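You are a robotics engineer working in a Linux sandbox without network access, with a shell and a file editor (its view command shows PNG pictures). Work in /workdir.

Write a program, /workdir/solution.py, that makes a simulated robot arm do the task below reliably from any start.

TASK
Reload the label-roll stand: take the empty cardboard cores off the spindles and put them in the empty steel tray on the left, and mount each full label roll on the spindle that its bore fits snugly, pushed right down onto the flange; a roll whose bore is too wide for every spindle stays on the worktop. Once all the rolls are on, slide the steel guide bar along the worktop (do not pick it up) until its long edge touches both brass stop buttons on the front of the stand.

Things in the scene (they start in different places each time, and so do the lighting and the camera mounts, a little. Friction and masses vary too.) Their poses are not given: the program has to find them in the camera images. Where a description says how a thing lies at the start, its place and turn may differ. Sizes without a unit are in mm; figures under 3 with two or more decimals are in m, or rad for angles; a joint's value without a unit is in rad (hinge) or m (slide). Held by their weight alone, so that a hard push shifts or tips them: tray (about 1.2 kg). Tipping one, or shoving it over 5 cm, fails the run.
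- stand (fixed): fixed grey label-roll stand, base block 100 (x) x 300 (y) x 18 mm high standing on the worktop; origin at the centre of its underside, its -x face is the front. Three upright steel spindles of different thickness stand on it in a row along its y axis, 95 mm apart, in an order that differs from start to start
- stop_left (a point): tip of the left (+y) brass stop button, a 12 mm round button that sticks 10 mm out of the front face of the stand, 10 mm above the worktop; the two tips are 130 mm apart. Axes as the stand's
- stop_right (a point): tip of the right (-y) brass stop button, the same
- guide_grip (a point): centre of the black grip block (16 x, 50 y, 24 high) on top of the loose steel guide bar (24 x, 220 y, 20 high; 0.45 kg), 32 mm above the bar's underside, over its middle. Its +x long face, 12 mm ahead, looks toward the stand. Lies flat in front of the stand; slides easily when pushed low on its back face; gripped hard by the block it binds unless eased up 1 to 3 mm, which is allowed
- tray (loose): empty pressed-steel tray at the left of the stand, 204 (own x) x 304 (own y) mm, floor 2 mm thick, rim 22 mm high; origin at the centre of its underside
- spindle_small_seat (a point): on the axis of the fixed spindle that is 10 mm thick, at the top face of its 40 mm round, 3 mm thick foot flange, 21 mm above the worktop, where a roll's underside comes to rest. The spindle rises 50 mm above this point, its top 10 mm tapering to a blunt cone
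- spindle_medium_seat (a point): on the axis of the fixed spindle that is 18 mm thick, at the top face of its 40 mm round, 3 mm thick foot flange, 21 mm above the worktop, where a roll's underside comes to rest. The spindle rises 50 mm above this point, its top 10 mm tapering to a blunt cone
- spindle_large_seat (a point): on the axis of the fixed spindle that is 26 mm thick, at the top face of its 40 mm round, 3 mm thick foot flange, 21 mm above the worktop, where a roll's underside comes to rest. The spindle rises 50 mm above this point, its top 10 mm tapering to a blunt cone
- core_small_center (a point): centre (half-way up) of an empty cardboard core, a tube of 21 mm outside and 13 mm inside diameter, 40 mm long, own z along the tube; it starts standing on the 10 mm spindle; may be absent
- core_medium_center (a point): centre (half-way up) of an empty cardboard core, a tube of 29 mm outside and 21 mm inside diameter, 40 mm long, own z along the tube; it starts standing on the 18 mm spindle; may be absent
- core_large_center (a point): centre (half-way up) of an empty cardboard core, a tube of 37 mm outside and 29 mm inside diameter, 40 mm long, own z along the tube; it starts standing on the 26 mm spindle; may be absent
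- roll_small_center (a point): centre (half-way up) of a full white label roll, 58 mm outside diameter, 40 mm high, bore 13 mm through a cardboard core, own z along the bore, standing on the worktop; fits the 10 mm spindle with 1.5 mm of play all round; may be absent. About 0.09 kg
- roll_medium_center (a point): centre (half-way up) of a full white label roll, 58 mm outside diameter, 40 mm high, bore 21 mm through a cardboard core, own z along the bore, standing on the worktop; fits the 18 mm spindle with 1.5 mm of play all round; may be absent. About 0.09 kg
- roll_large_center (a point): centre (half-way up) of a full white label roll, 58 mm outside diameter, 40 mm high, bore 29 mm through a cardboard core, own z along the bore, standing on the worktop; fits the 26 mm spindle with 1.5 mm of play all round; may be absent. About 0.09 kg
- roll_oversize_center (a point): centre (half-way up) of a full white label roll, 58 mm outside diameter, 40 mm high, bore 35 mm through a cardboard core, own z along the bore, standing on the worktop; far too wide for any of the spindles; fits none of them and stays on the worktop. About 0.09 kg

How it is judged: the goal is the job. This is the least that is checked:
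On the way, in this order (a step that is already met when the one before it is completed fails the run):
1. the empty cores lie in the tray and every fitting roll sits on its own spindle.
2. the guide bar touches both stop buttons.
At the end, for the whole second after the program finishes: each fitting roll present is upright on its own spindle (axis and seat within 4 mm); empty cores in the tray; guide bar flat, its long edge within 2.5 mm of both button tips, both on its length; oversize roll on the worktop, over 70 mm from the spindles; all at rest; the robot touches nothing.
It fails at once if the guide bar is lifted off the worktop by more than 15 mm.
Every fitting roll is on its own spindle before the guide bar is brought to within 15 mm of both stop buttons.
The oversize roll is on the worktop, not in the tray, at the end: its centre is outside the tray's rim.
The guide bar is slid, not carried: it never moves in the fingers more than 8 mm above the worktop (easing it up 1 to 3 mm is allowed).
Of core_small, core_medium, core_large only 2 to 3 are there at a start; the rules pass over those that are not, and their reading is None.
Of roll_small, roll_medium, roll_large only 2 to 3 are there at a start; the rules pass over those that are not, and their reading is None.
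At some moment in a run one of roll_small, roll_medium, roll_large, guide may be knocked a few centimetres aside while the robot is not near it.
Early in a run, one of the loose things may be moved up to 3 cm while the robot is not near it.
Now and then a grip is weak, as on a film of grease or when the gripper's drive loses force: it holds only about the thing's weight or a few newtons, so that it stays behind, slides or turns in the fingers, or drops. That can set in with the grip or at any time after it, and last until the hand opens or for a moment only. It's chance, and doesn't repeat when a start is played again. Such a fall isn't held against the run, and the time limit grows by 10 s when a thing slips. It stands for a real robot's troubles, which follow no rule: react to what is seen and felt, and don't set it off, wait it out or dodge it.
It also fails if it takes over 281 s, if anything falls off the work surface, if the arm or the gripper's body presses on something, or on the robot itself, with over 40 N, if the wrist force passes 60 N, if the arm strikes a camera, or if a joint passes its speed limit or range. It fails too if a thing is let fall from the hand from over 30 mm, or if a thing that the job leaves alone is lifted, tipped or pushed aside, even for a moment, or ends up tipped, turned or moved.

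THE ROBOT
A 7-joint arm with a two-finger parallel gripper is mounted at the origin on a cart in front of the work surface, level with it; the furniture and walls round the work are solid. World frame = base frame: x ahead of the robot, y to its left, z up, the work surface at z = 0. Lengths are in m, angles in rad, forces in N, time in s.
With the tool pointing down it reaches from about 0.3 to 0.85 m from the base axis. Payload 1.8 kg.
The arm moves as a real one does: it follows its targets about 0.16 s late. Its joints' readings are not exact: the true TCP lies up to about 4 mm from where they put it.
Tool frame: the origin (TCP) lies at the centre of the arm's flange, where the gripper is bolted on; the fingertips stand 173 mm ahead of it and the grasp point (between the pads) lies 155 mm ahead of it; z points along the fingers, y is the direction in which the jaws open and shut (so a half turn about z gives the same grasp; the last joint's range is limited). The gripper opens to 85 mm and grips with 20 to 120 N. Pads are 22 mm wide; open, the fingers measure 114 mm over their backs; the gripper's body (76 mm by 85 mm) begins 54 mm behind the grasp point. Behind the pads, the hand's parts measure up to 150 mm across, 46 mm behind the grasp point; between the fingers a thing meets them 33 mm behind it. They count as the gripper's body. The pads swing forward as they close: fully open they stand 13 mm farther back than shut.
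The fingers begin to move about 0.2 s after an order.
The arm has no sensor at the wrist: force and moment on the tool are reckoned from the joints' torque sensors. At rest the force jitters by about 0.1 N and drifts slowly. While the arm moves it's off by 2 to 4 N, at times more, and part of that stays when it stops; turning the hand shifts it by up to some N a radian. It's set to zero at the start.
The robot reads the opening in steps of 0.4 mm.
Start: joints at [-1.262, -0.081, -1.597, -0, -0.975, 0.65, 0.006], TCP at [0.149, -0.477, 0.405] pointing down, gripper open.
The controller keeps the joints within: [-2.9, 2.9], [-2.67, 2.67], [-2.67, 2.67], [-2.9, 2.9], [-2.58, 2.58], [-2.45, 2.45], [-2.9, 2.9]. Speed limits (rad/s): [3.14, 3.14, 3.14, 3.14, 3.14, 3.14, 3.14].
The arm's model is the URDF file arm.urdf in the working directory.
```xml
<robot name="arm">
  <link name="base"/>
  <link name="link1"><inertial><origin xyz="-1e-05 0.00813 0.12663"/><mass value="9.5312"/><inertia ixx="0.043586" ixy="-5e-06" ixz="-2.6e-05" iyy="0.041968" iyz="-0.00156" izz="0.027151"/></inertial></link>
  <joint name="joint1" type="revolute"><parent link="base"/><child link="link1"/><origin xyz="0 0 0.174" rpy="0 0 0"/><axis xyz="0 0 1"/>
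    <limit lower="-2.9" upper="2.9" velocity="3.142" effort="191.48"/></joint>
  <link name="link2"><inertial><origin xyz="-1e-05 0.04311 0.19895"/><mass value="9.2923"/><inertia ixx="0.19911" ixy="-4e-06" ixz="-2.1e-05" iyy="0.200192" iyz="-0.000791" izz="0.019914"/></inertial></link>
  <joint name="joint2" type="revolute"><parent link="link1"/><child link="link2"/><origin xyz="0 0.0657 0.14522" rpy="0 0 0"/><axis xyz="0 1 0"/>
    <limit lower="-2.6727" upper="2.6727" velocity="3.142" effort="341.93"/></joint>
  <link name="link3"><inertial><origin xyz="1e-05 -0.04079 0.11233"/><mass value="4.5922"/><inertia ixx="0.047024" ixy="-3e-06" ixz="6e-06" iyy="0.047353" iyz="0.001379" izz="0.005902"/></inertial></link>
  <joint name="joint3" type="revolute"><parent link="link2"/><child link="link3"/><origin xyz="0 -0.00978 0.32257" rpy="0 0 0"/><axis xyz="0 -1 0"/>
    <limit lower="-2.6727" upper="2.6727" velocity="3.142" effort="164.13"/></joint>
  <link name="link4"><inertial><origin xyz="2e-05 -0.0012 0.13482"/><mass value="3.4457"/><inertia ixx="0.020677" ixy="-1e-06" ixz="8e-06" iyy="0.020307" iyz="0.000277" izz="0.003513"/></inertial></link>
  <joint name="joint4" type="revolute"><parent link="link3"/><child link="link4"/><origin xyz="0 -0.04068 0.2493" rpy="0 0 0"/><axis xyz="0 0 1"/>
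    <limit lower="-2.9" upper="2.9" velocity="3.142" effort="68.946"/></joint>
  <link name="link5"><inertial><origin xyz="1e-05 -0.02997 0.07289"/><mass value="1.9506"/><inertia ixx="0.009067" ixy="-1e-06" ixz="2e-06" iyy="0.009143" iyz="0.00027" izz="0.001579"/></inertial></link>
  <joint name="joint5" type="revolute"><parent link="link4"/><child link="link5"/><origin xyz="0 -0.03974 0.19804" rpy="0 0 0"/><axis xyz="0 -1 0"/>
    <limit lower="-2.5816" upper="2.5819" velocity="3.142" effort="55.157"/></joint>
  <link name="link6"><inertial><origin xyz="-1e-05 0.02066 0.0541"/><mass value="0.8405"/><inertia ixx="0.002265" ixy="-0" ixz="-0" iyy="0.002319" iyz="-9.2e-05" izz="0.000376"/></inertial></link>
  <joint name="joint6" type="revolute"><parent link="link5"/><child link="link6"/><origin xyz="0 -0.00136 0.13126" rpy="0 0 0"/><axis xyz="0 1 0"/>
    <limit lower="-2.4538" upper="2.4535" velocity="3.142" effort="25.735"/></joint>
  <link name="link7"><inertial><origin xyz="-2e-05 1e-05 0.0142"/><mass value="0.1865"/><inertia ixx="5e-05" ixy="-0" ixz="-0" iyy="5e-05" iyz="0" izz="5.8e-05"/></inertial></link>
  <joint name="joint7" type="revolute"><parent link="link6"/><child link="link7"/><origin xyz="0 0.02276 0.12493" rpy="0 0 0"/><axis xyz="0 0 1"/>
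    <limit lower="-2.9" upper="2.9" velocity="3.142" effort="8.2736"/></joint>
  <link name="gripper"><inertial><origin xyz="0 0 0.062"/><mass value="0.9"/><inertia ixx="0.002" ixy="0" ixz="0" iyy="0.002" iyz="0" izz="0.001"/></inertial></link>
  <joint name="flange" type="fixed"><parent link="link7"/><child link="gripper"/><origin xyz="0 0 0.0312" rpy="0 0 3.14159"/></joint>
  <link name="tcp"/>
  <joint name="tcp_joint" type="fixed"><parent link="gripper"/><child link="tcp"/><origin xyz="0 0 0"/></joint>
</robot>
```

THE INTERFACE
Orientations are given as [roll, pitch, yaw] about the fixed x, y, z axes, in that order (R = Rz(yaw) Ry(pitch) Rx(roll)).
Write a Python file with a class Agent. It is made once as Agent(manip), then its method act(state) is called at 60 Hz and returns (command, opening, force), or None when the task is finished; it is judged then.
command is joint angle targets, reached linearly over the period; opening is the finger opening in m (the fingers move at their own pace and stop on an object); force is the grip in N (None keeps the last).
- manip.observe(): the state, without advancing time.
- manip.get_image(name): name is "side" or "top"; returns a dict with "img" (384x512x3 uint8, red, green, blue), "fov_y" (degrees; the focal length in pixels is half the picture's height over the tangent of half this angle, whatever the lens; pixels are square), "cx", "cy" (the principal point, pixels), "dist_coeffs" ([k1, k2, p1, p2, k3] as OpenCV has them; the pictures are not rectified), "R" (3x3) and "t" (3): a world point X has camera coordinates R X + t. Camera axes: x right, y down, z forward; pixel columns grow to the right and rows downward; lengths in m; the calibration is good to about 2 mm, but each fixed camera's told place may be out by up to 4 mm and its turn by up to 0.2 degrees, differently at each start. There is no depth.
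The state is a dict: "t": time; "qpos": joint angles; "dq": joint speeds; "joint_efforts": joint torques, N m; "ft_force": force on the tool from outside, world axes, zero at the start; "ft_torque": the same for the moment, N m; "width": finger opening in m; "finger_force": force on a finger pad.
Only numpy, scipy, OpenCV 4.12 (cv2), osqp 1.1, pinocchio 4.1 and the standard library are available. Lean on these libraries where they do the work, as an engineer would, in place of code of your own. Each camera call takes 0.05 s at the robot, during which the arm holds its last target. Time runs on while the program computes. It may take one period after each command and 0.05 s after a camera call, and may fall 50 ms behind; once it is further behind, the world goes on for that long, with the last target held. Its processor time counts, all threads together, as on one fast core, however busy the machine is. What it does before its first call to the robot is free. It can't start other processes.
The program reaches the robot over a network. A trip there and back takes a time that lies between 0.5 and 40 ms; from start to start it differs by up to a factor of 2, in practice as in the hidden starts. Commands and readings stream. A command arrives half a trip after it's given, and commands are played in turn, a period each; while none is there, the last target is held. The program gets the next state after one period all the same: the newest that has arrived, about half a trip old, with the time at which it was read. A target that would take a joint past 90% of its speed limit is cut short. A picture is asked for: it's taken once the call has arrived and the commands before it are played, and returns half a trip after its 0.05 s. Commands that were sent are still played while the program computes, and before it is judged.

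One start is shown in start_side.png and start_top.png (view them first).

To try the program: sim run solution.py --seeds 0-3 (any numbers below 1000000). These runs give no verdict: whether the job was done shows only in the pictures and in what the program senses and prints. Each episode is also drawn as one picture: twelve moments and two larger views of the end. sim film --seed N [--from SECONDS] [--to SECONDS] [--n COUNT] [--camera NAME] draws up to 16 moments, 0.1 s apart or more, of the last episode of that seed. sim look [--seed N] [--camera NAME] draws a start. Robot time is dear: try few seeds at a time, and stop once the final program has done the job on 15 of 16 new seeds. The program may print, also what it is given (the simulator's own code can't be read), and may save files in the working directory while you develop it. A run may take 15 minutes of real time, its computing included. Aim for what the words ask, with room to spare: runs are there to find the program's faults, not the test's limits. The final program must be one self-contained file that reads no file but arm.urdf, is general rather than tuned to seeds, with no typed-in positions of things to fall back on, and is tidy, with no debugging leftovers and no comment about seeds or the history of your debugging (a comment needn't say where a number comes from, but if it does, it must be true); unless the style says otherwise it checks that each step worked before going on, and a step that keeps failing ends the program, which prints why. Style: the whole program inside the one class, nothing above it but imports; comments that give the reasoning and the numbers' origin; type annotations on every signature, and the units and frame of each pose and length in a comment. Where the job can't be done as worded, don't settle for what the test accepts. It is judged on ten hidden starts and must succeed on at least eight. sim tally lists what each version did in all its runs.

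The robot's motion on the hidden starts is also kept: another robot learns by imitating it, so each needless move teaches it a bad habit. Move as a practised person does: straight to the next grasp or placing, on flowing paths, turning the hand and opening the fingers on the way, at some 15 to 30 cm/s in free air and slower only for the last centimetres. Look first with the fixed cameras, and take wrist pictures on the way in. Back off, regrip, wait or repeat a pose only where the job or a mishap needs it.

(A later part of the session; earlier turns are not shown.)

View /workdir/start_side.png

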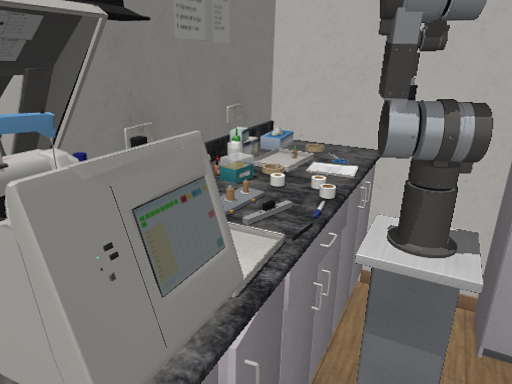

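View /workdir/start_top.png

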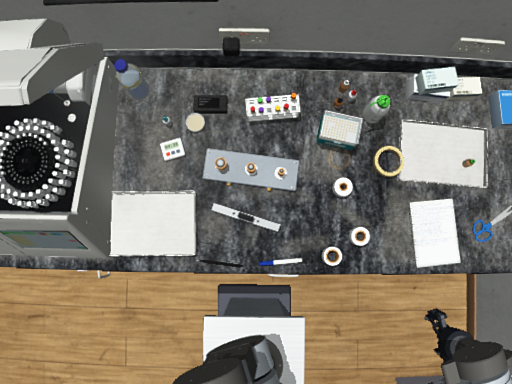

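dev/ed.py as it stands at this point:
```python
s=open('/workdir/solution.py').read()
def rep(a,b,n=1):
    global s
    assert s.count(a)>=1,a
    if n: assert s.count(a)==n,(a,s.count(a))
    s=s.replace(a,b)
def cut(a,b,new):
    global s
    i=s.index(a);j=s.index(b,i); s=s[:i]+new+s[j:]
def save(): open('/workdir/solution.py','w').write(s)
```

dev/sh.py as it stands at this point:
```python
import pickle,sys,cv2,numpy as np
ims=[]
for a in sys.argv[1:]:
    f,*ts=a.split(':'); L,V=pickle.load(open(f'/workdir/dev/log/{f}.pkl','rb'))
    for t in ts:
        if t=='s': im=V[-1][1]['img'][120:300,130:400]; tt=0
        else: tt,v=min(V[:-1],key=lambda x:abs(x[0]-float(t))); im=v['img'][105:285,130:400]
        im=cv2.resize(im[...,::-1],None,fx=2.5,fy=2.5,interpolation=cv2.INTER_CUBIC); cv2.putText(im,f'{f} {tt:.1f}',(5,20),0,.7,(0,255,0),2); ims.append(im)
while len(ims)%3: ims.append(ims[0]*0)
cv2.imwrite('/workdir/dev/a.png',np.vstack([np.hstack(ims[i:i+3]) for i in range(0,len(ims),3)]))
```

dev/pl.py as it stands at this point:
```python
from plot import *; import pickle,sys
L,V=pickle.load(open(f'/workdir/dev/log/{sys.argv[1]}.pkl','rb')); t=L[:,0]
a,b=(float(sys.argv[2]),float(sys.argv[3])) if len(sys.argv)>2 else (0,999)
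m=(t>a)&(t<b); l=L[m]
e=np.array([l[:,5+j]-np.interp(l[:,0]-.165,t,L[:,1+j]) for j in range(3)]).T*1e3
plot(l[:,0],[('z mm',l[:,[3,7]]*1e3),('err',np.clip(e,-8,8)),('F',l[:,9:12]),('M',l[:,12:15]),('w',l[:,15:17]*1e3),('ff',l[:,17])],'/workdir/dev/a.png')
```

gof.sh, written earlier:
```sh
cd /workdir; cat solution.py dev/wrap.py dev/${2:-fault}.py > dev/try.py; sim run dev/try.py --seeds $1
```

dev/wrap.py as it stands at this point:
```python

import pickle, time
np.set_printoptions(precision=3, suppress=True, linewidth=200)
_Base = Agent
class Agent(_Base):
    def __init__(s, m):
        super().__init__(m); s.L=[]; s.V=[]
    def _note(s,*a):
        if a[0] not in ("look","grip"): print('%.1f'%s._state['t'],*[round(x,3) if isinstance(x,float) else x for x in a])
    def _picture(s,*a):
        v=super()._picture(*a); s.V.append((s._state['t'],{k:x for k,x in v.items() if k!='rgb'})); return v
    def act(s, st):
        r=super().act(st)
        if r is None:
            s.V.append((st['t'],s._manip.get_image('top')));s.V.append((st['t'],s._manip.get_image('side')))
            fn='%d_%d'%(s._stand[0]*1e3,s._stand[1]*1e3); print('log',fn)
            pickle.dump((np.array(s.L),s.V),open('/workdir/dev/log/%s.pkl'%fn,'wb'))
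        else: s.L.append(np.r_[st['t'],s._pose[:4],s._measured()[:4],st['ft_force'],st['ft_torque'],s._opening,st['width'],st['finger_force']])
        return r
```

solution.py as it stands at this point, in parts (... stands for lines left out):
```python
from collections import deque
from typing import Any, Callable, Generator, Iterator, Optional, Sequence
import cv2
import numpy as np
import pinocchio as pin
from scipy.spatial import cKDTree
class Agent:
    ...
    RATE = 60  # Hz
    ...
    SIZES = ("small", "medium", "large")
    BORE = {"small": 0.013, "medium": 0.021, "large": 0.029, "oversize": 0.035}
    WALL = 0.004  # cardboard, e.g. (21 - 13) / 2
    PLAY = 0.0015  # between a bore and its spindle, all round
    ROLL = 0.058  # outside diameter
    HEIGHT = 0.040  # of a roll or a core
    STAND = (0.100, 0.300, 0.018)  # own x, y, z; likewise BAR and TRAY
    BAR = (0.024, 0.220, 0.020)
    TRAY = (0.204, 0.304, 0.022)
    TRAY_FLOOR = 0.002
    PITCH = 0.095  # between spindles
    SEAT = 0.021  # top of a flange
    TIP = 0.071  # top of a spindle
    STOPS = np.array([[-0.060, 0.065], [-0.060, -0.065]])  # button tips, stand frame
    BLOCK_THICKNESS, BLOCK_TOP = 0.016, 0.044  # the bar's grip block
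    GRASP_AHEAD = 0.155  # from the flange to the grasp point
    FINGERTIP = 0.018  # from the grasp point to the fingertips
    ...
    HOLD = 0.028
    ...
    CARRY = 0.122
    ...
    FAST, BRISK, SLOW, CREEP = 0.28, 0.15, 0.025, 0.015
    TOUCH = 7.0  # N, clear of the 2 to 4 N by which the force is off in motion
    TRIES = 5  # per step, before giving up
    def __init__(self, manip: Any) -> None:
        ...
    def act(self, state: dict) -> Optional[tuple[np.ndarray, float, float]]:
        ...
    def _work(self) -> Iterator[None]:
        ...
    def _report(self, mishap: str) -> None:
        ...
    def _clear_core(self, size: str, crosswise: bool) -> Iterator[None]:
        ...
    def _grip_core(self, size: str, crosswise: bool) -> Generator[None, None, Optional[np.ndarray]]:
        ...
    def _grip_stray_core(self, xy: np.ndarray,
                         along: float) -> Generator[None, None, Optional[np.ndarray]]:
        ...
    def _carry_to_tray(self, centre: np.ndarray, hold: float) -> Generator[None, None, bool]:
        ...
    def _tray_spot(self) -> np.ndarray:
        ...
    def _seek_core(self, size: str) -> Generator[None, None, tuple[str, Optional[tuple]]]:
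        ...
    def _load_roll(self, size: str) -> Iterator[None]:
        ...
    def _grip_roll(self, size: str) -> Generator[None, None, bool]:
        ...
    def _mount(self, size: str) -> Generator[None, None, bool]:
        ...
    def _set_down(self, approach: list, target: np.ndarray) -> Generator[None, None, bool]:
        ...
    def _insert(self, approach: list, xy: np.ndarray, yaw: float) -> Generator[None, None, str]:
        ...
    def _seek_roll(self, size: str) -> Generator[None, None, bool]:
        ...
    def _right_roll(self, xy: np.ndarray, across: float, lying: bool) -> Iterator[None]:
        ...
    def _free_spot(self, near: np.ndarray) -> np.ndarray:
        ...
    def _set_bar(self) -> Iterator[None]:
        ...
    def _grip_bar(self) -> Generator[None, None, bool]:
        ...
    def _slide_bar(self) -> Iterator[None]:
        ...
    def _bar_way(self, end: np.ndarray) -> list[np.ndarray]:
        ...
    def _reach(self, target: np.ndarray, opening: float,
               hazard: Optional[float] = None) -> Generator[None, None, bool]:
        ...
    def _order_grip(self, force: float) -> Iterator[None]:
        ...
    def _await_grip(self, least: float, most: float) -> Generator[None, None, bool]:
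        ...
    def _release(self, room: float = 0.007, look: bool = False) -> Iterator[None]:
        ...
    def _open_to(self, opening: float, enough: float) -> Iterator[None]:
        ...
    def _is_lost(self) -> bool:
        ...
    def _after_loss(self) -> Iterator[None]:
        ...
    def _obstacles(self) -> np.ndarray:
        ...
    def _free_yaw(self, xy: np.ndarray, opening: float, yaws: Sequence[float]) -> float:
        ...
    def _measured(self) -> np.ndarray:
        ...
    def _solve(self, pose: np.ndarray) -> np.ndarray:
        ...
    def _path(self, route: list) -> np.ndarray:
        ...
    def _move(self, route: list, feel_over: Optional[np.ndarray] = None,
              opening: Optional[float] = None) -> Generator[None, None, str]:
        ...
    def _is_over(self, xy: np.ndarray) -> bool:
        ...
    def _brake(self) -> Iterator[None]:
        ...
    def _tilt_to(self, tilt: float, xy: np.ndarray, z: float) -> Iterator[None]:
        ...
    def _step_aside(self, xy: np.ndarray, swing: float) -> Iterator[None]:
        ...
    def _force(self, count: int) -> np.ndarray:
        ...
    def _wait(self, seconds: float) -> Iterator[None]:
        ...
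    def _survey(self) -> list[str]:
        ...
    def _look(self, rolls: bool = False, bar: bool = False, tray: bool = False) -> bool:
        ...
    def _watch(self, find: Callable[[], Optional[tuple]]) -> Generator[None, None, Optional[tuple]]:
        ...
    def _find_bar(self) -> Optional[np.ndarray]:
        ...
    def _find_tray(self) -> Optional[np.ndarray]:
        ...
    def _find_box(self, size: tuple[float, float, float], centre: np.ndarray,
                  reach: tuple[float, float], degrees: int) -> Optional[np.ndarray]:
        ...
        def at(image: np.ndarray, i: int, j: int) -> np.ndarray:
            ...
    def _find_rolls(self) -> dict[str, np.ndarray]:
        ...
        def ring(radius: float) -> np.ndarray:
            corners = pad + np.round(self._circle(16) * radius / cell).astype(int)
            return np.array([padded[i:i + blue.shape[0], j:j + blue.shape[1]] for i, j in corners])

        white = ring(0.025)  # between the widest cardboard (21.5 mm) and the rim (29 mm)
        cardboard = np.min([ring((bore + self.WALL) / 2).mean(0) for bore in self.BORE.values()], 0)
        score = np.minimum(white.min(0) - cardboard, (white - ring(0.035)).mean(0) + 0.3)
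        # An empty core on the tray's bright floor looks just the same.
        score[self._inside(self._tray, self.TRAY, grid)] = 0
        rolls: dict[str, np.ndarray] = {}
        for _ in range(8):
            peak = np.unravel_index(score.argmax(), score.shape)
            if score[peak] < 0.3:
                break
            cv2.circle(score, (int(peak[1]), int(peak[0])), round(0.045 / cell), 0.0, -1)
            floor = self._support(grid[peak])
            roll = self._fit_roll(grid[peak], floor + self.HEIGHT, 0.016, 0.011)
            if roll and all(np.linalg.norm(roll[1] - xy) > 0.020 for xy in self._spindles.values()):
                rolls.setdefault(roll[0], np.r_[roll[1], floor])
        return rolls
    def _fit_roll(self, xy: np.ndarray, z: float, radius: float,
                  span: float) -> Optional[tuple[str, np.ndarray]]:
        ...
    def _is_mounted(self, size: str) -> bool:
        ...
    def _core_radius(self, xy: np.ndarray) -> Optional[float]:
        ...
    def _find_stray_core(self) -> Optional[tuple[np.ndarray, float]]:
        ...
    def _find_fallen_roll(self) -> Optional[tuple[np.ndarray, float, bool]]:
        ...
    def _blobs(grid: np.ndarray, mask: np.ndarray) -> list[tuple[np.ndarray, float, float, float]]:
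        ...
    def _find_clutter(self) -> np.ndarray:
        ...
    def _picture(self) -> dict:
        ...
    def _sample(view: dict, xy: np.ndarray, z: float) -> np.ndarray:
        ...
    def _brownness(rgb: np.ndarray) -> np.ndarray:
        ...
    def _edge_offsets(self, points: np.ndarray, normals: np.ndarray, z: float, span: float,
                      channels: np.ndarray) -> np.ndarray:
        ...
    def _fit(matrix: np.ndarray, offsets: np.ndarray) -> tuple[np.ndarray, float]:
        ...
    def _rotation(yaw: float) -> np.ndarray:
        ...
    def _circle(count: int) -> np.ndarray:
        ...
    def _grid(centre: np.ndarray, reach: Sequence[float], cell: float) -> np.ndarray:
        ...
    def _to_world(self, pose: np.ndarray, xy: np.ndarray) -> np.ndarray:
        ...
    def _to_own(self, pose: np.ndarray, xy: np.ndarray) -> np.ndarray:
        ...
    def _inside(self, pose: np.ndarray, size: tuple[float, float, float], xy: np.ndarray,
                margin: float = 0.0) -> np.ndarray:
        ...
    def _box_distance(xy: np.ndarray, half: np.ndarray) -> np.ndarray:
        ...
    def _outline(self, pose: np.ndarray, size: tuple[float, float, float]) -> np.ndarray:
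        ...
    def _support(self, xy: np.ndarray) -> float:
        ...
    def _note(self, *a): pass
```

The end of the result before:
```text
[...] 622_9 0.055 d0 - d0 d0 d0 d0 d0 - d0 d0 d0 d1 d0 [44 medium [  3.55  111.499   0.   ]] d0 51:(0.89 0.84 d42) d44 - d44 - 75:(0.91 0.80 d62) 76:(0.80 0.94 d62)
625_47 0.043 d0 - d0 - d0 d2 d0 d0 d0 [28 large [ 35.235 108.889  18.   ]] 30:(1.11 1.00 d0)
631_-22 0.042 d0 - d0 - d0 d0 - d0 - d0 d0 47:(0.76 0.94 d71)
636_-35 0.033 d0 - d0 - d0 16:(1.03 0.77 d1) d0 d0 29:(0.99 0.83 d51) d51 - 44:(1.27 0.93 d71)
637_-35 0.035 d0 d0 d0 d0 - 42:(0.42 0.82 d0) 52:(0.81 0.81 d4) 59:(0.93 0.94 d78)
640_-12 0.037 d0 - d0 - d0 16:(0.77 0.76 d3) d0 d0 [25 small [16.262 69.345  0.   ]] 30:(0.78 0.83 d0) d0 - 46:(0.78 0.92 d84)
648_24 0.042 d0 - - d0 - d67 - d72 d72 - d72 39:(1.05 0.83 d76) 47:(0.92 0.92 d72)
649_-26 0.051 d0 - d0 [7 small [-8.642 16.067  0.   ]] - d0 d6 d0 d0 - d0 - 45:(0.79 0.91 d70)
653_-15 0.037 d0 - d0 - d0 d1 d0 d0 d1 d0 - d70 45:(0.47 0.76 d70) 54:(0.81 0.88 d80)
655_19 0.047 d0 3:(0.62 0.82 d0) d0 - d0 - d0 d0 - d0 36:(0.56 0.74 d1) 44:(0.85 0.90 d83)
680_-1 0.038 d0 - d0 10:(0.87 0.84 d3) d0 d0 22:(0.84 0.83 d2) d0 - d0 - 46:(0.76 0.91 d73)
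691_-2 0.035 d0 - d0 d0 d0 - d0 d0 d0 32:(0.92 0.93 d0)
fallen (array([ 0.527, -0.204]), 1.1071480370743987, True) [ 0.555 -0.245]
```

```bash
cd /workdir/dev; python3 - <<'E'
from ed import *
rep('''                rolls.setdefault(roll[0], np.r_[roll[1], floor])
''','''                # One that has stayed put keeps its name, however a shadow makes it look.
                same = [size for size, xyz in self._rolls.items()
                        if np.linalg.norm(xyz[:2] - roll[1]) < 0.008]
                rolls.setdefault(same[0] if same else roll[0], np.r_[roll[1], floor])
''')
save()
E
sed -i 's/\[0.007,0,0\]/[0.009,0,0]/' fault.py; sed -i 's/"look","grip"/"look","grip","core","survey"/' wrap.py; sh gof.sh 13,15,16,17 | cut -c1-200
```

```text
seed 13: ran (60.87 s)
  peaks (forces smoothed over 0.04 s; joint_speed as a share of its limit): {'wrist_N': 12.86, 'joint_speed': 0.57}
  printed:
    DROP core 4.8 [ 0.626  0.048  0.106 -1.643]
    5.8 s: the medium core slipped out of the fingers.
    DROP roll 24.5833 [ 0.558 -0.123  0.123 -0.072]
    25.8 s: the large roll slipped out of the fingers.
    27.5 mounted large None
    34.5 seat large touch 0.959 [-0.001 -0.   ] 0.102
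    43.8 seat medium touch 1.107 [ 2.98  -0.831] -0.072
    52.1 seat small touch 0.681 [ 0. -0.] -0.072
    57.6 bar -0.568 0.498 -0.137
    59.4 gaps [-0.001 -0.071] [ 65.082 -64.918]
    59.4 mounted large ('large', array([1.329, 0.004]))
    59.4 mounted medium ('medium', array([-1.678,  0.331]))
    59.4 mounted small ('small', array([0.304, 1.15 ]))
    Done at 59.4 s.
    log 625_47
seed 15: ran (82.01 s)
  peaks (forces smoothed over 0.04 s; joint_speed as a share of its limit): {'wrist_N': 12.64, 'joint_speed': 0.58}
  printed:
    DROP core 5.7167 [ 0.566  0.122  0.118 -0.634]
    6.7 s: the medium core slipped out of the fingers.
    DROP roll 26.6583 [ 0.59  -0.154  0.122 -0.135]
    27.9 s: the large roll slipped out of the fingers.
    29.8 mounted large None
    29.8 mounted large None
    29.8 mounted small None
    29.8 mounted medium None
    30.0 mounted large None
    30.0 mounted small None
    30.0 mounted medium None
    30.0 s: the large roll has fallen over.
    47.6 mounted large None
    55.5 seat large touch 0.987 [-0. -0.] -0.135
    64.3 seat small touch 1.927 [ 2.909 -0.297] 0.214
    73.2 seat medium touch 1.602 [-0.001 -0.   ] -0.135
    78.8 bar 1.002 0.524 0.071
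    80.6 gaps [-0.196 -0.092] [ 65.519 -64.481]
    80.6 mounted large ('large', array([1.208, 0.017]))
    80.6 mounted small ('small', array([-1.295, -0.969]))
    80.6 mounted medium ('medium', array([0.675, 0.439]))
    Done at 80.6 s.
    log 691_-2
seed 16: ran (66.46 s)
  peaks (forces smoothed over 0.04 s; joint_speed as a share of its limit): {'wrist_N': 13.25, 'joint_speed': 0.65}
  printed:
    DROP core 5.35 [ 0.489  0.122  0.119 -0.706]
    6.3 s: the small core slipped out of the fingers.
    DROP roll 32.7 [ 0.583 -0.052  0.124 -0.045]
    33.9 s: the medium roll slipped out of the fingers.
    35.4 mounted medium None
    42.0 seat medium touch 0.68 [ 0. -0.] -0.845
    49.8 seat large touch 0.889 [2.515 0.277] 0.042
    57.6 seat small touch 0.837 [-0.  0.] -0.045
    63.2 bar 0.869 0.524 -0.041
    65.0 gaps [-0.063 -0.178] [ 65.182 -64.818]
    65.0 mounted medium ('medium', array([-0.844, -1.302]))
    65.0 mounted large ('large', array([-1.27 , -0.941]))
    65.0 mounted small ('small', array([ 0.453, -0.686]))
    Done at 65.0 s.
    log 576_20
seed 17: ran (50.03 s)
  peaks (forces smoothed over 0.04 s; joint_speed as a share of its limit): {'wrist_N': 11.04, 'joint_speed': 0.48}
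  printed:
    DROP core 5.45 [ 0.551  0.068  0.12  -0.843]
    6.5 s: the medium core slipped out of the fingers.
    19.0 s: the small core slipped out of the fingers.
    DROP roll 29.1917 [ 0.599 -0.134  0.124 -0.04 ]
    30.4 s: the small roll slipped out of the fingers.
    32.2 mounted small None
    39.1 seat small touch -2.397 [ 0. -0.] 0.76
    44.3 s: no grip on the large roll.
    46.5 mounted large None
    46.5 mounted small ('small', array([ 0.248, -0.145]))
    46.5 mounted large None
    46.5 mounted medium None
    48.6 mounted large None
    48.6 mounted small ('small', array([ 0.253, -0.177]))
    48.6 mounted large None
    48.6 mounted medium None
    Gave up at 48.6 s: the large roll is nowhere to be seen.
    log 642_-25
seed 13 drawn, picture: /workdir/pics/film_33_13.png
seed 15 drawn, picture: /workdir/pics/film_33_15.png
seed 16 drawn, picture: /workdir/pics/film_33_16.png
seed 17 drawn, picture: /workdir/pics/film_33_17.png
4 run
```

```bash
cd /workdir/dev; python3 sh.py 642_-25:0:32.2:39.1:46.5:48.6:s;  python3 pl.py 642_-25 38 46 >/dev/null; cp a.png b.png; python3 sh.py 642_-25:0:32.2:39.1:46.5:48.6:s; cd ..; sim film --seed 15 --from 33 --to 46 --n 12 --camera side
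```

View /workdir/dev/a.png

View /workdir/dev/b.png

```text
picture: /workdir/pics/part_1_15.png
```

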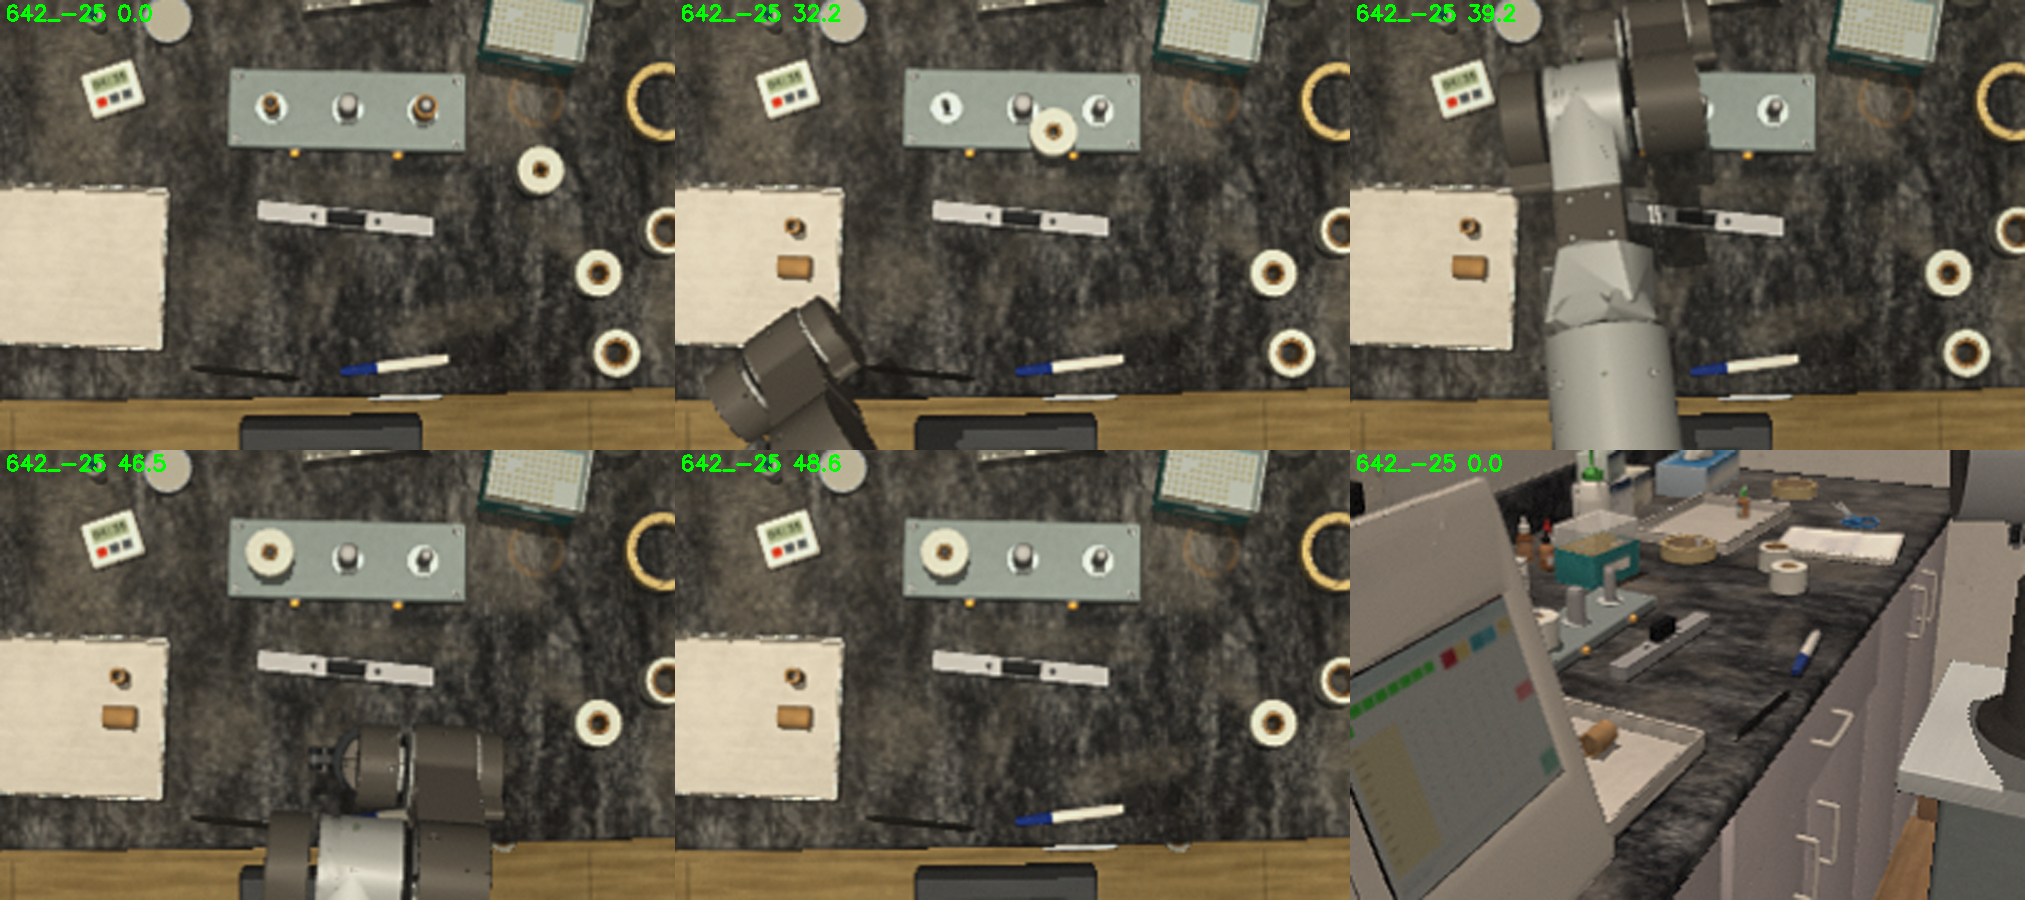

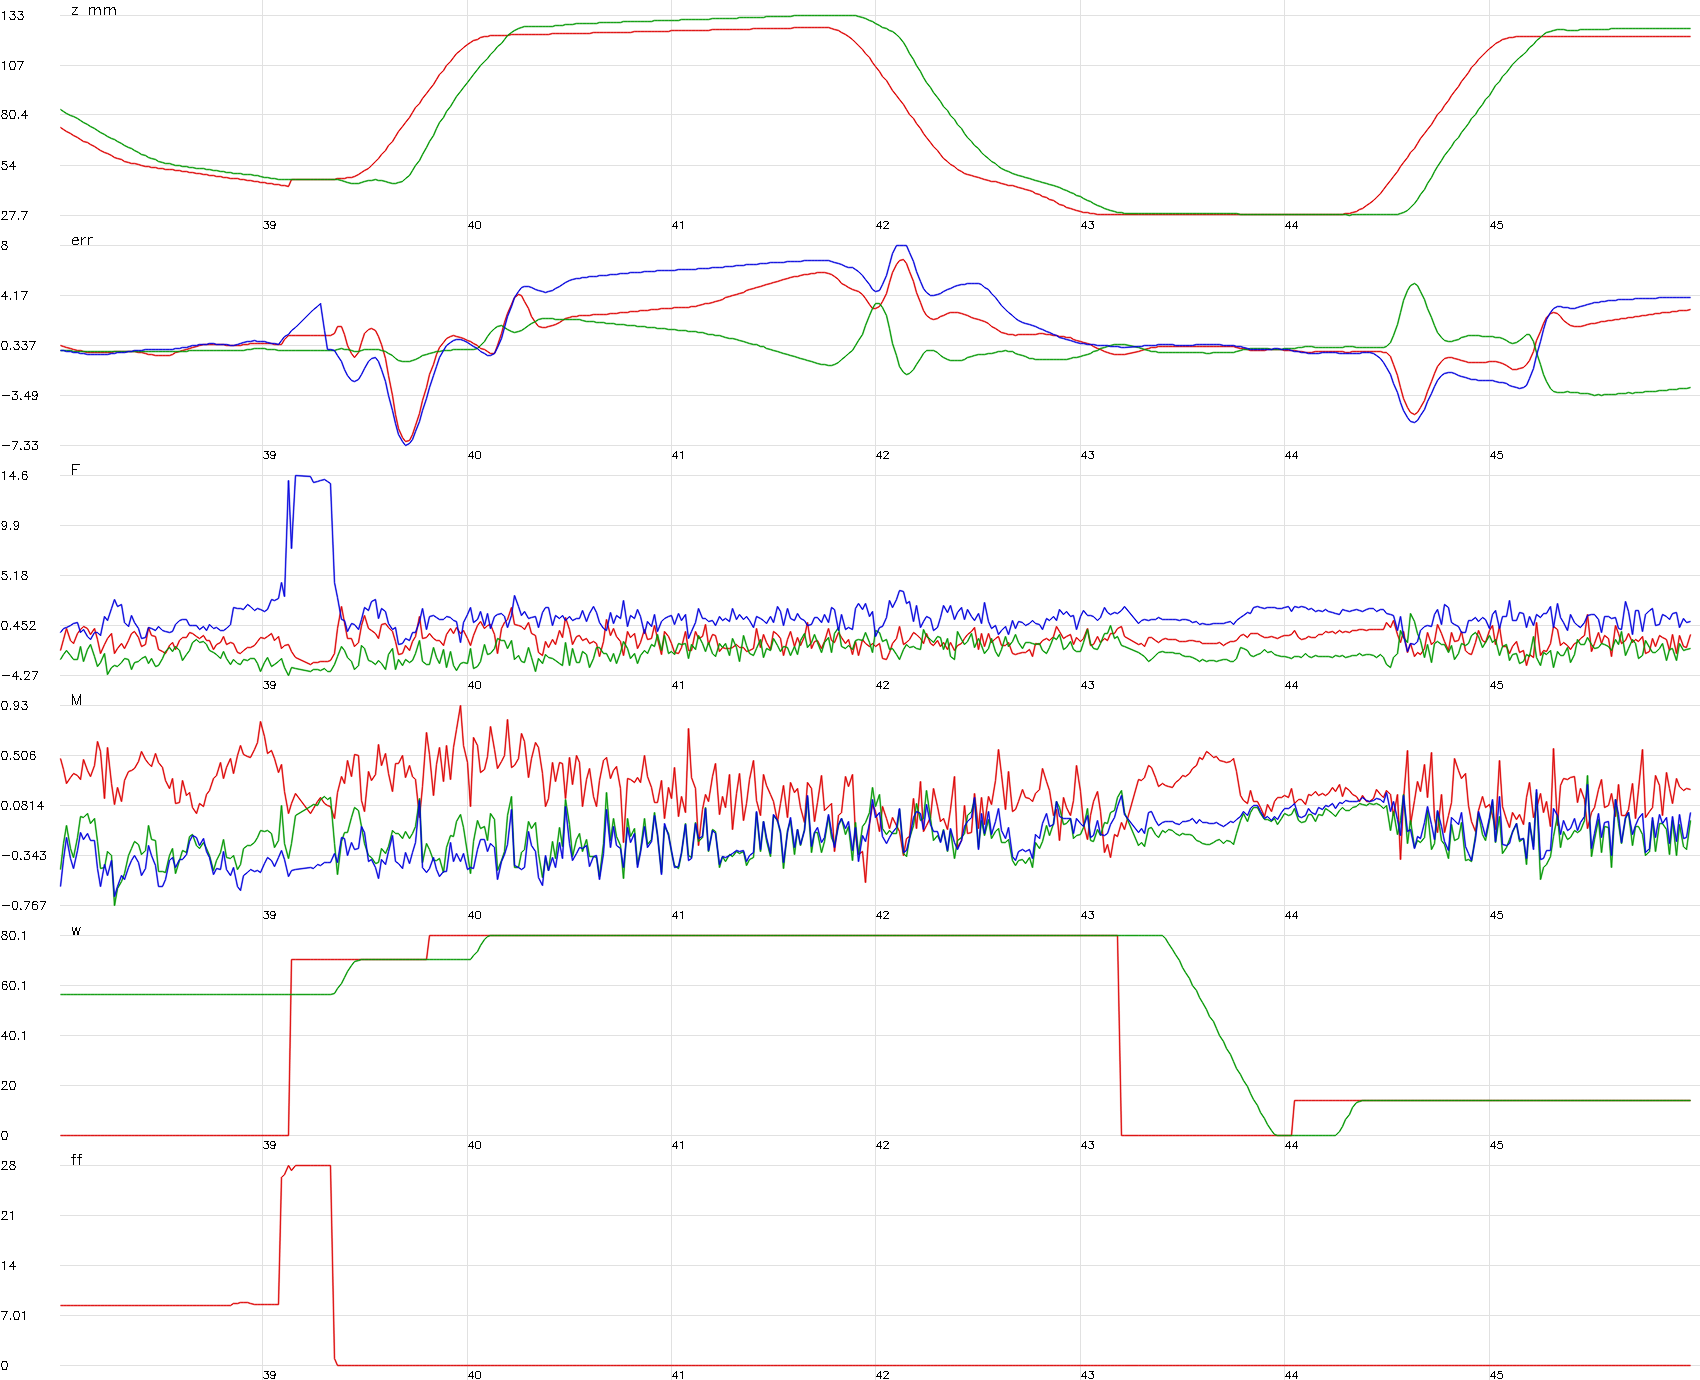

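```bash
cd /workdir; cp pics/part_1_15.png dev/c.png; sim film --seed 17 --from 39 --to 44.5 --n 12 --camera top
```

View /workdir/pics/film_33_17.png

View /workdir/dev/c.png

```text
picture: /workdir/pics/part_2_17.png
```

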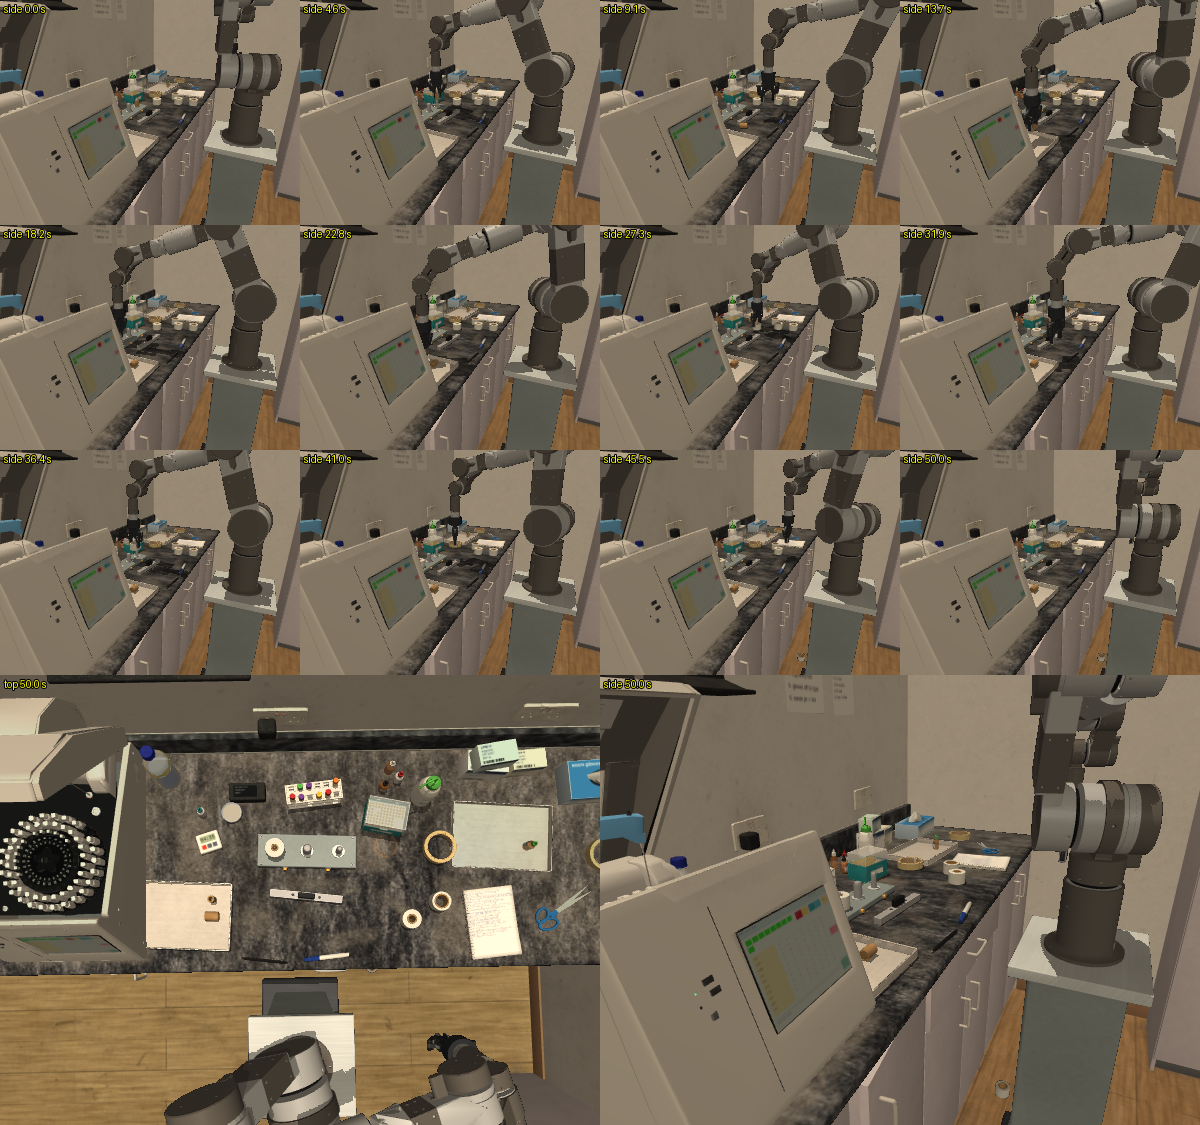

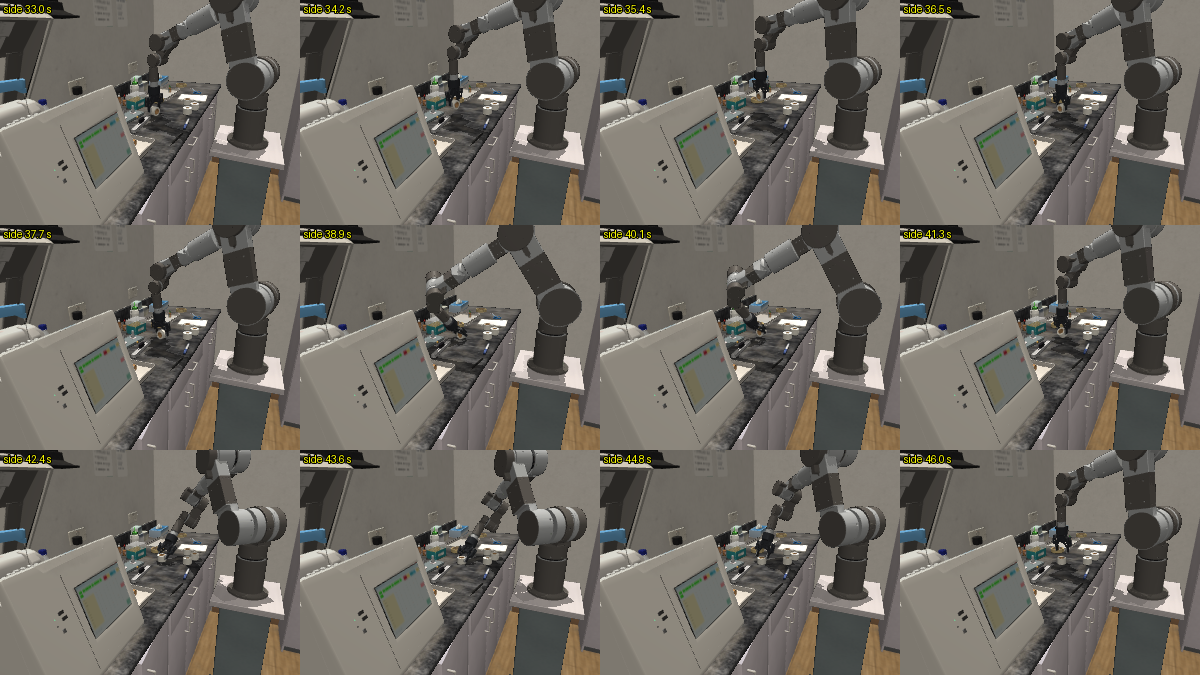

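View /workdir/pics/part_2_17.png

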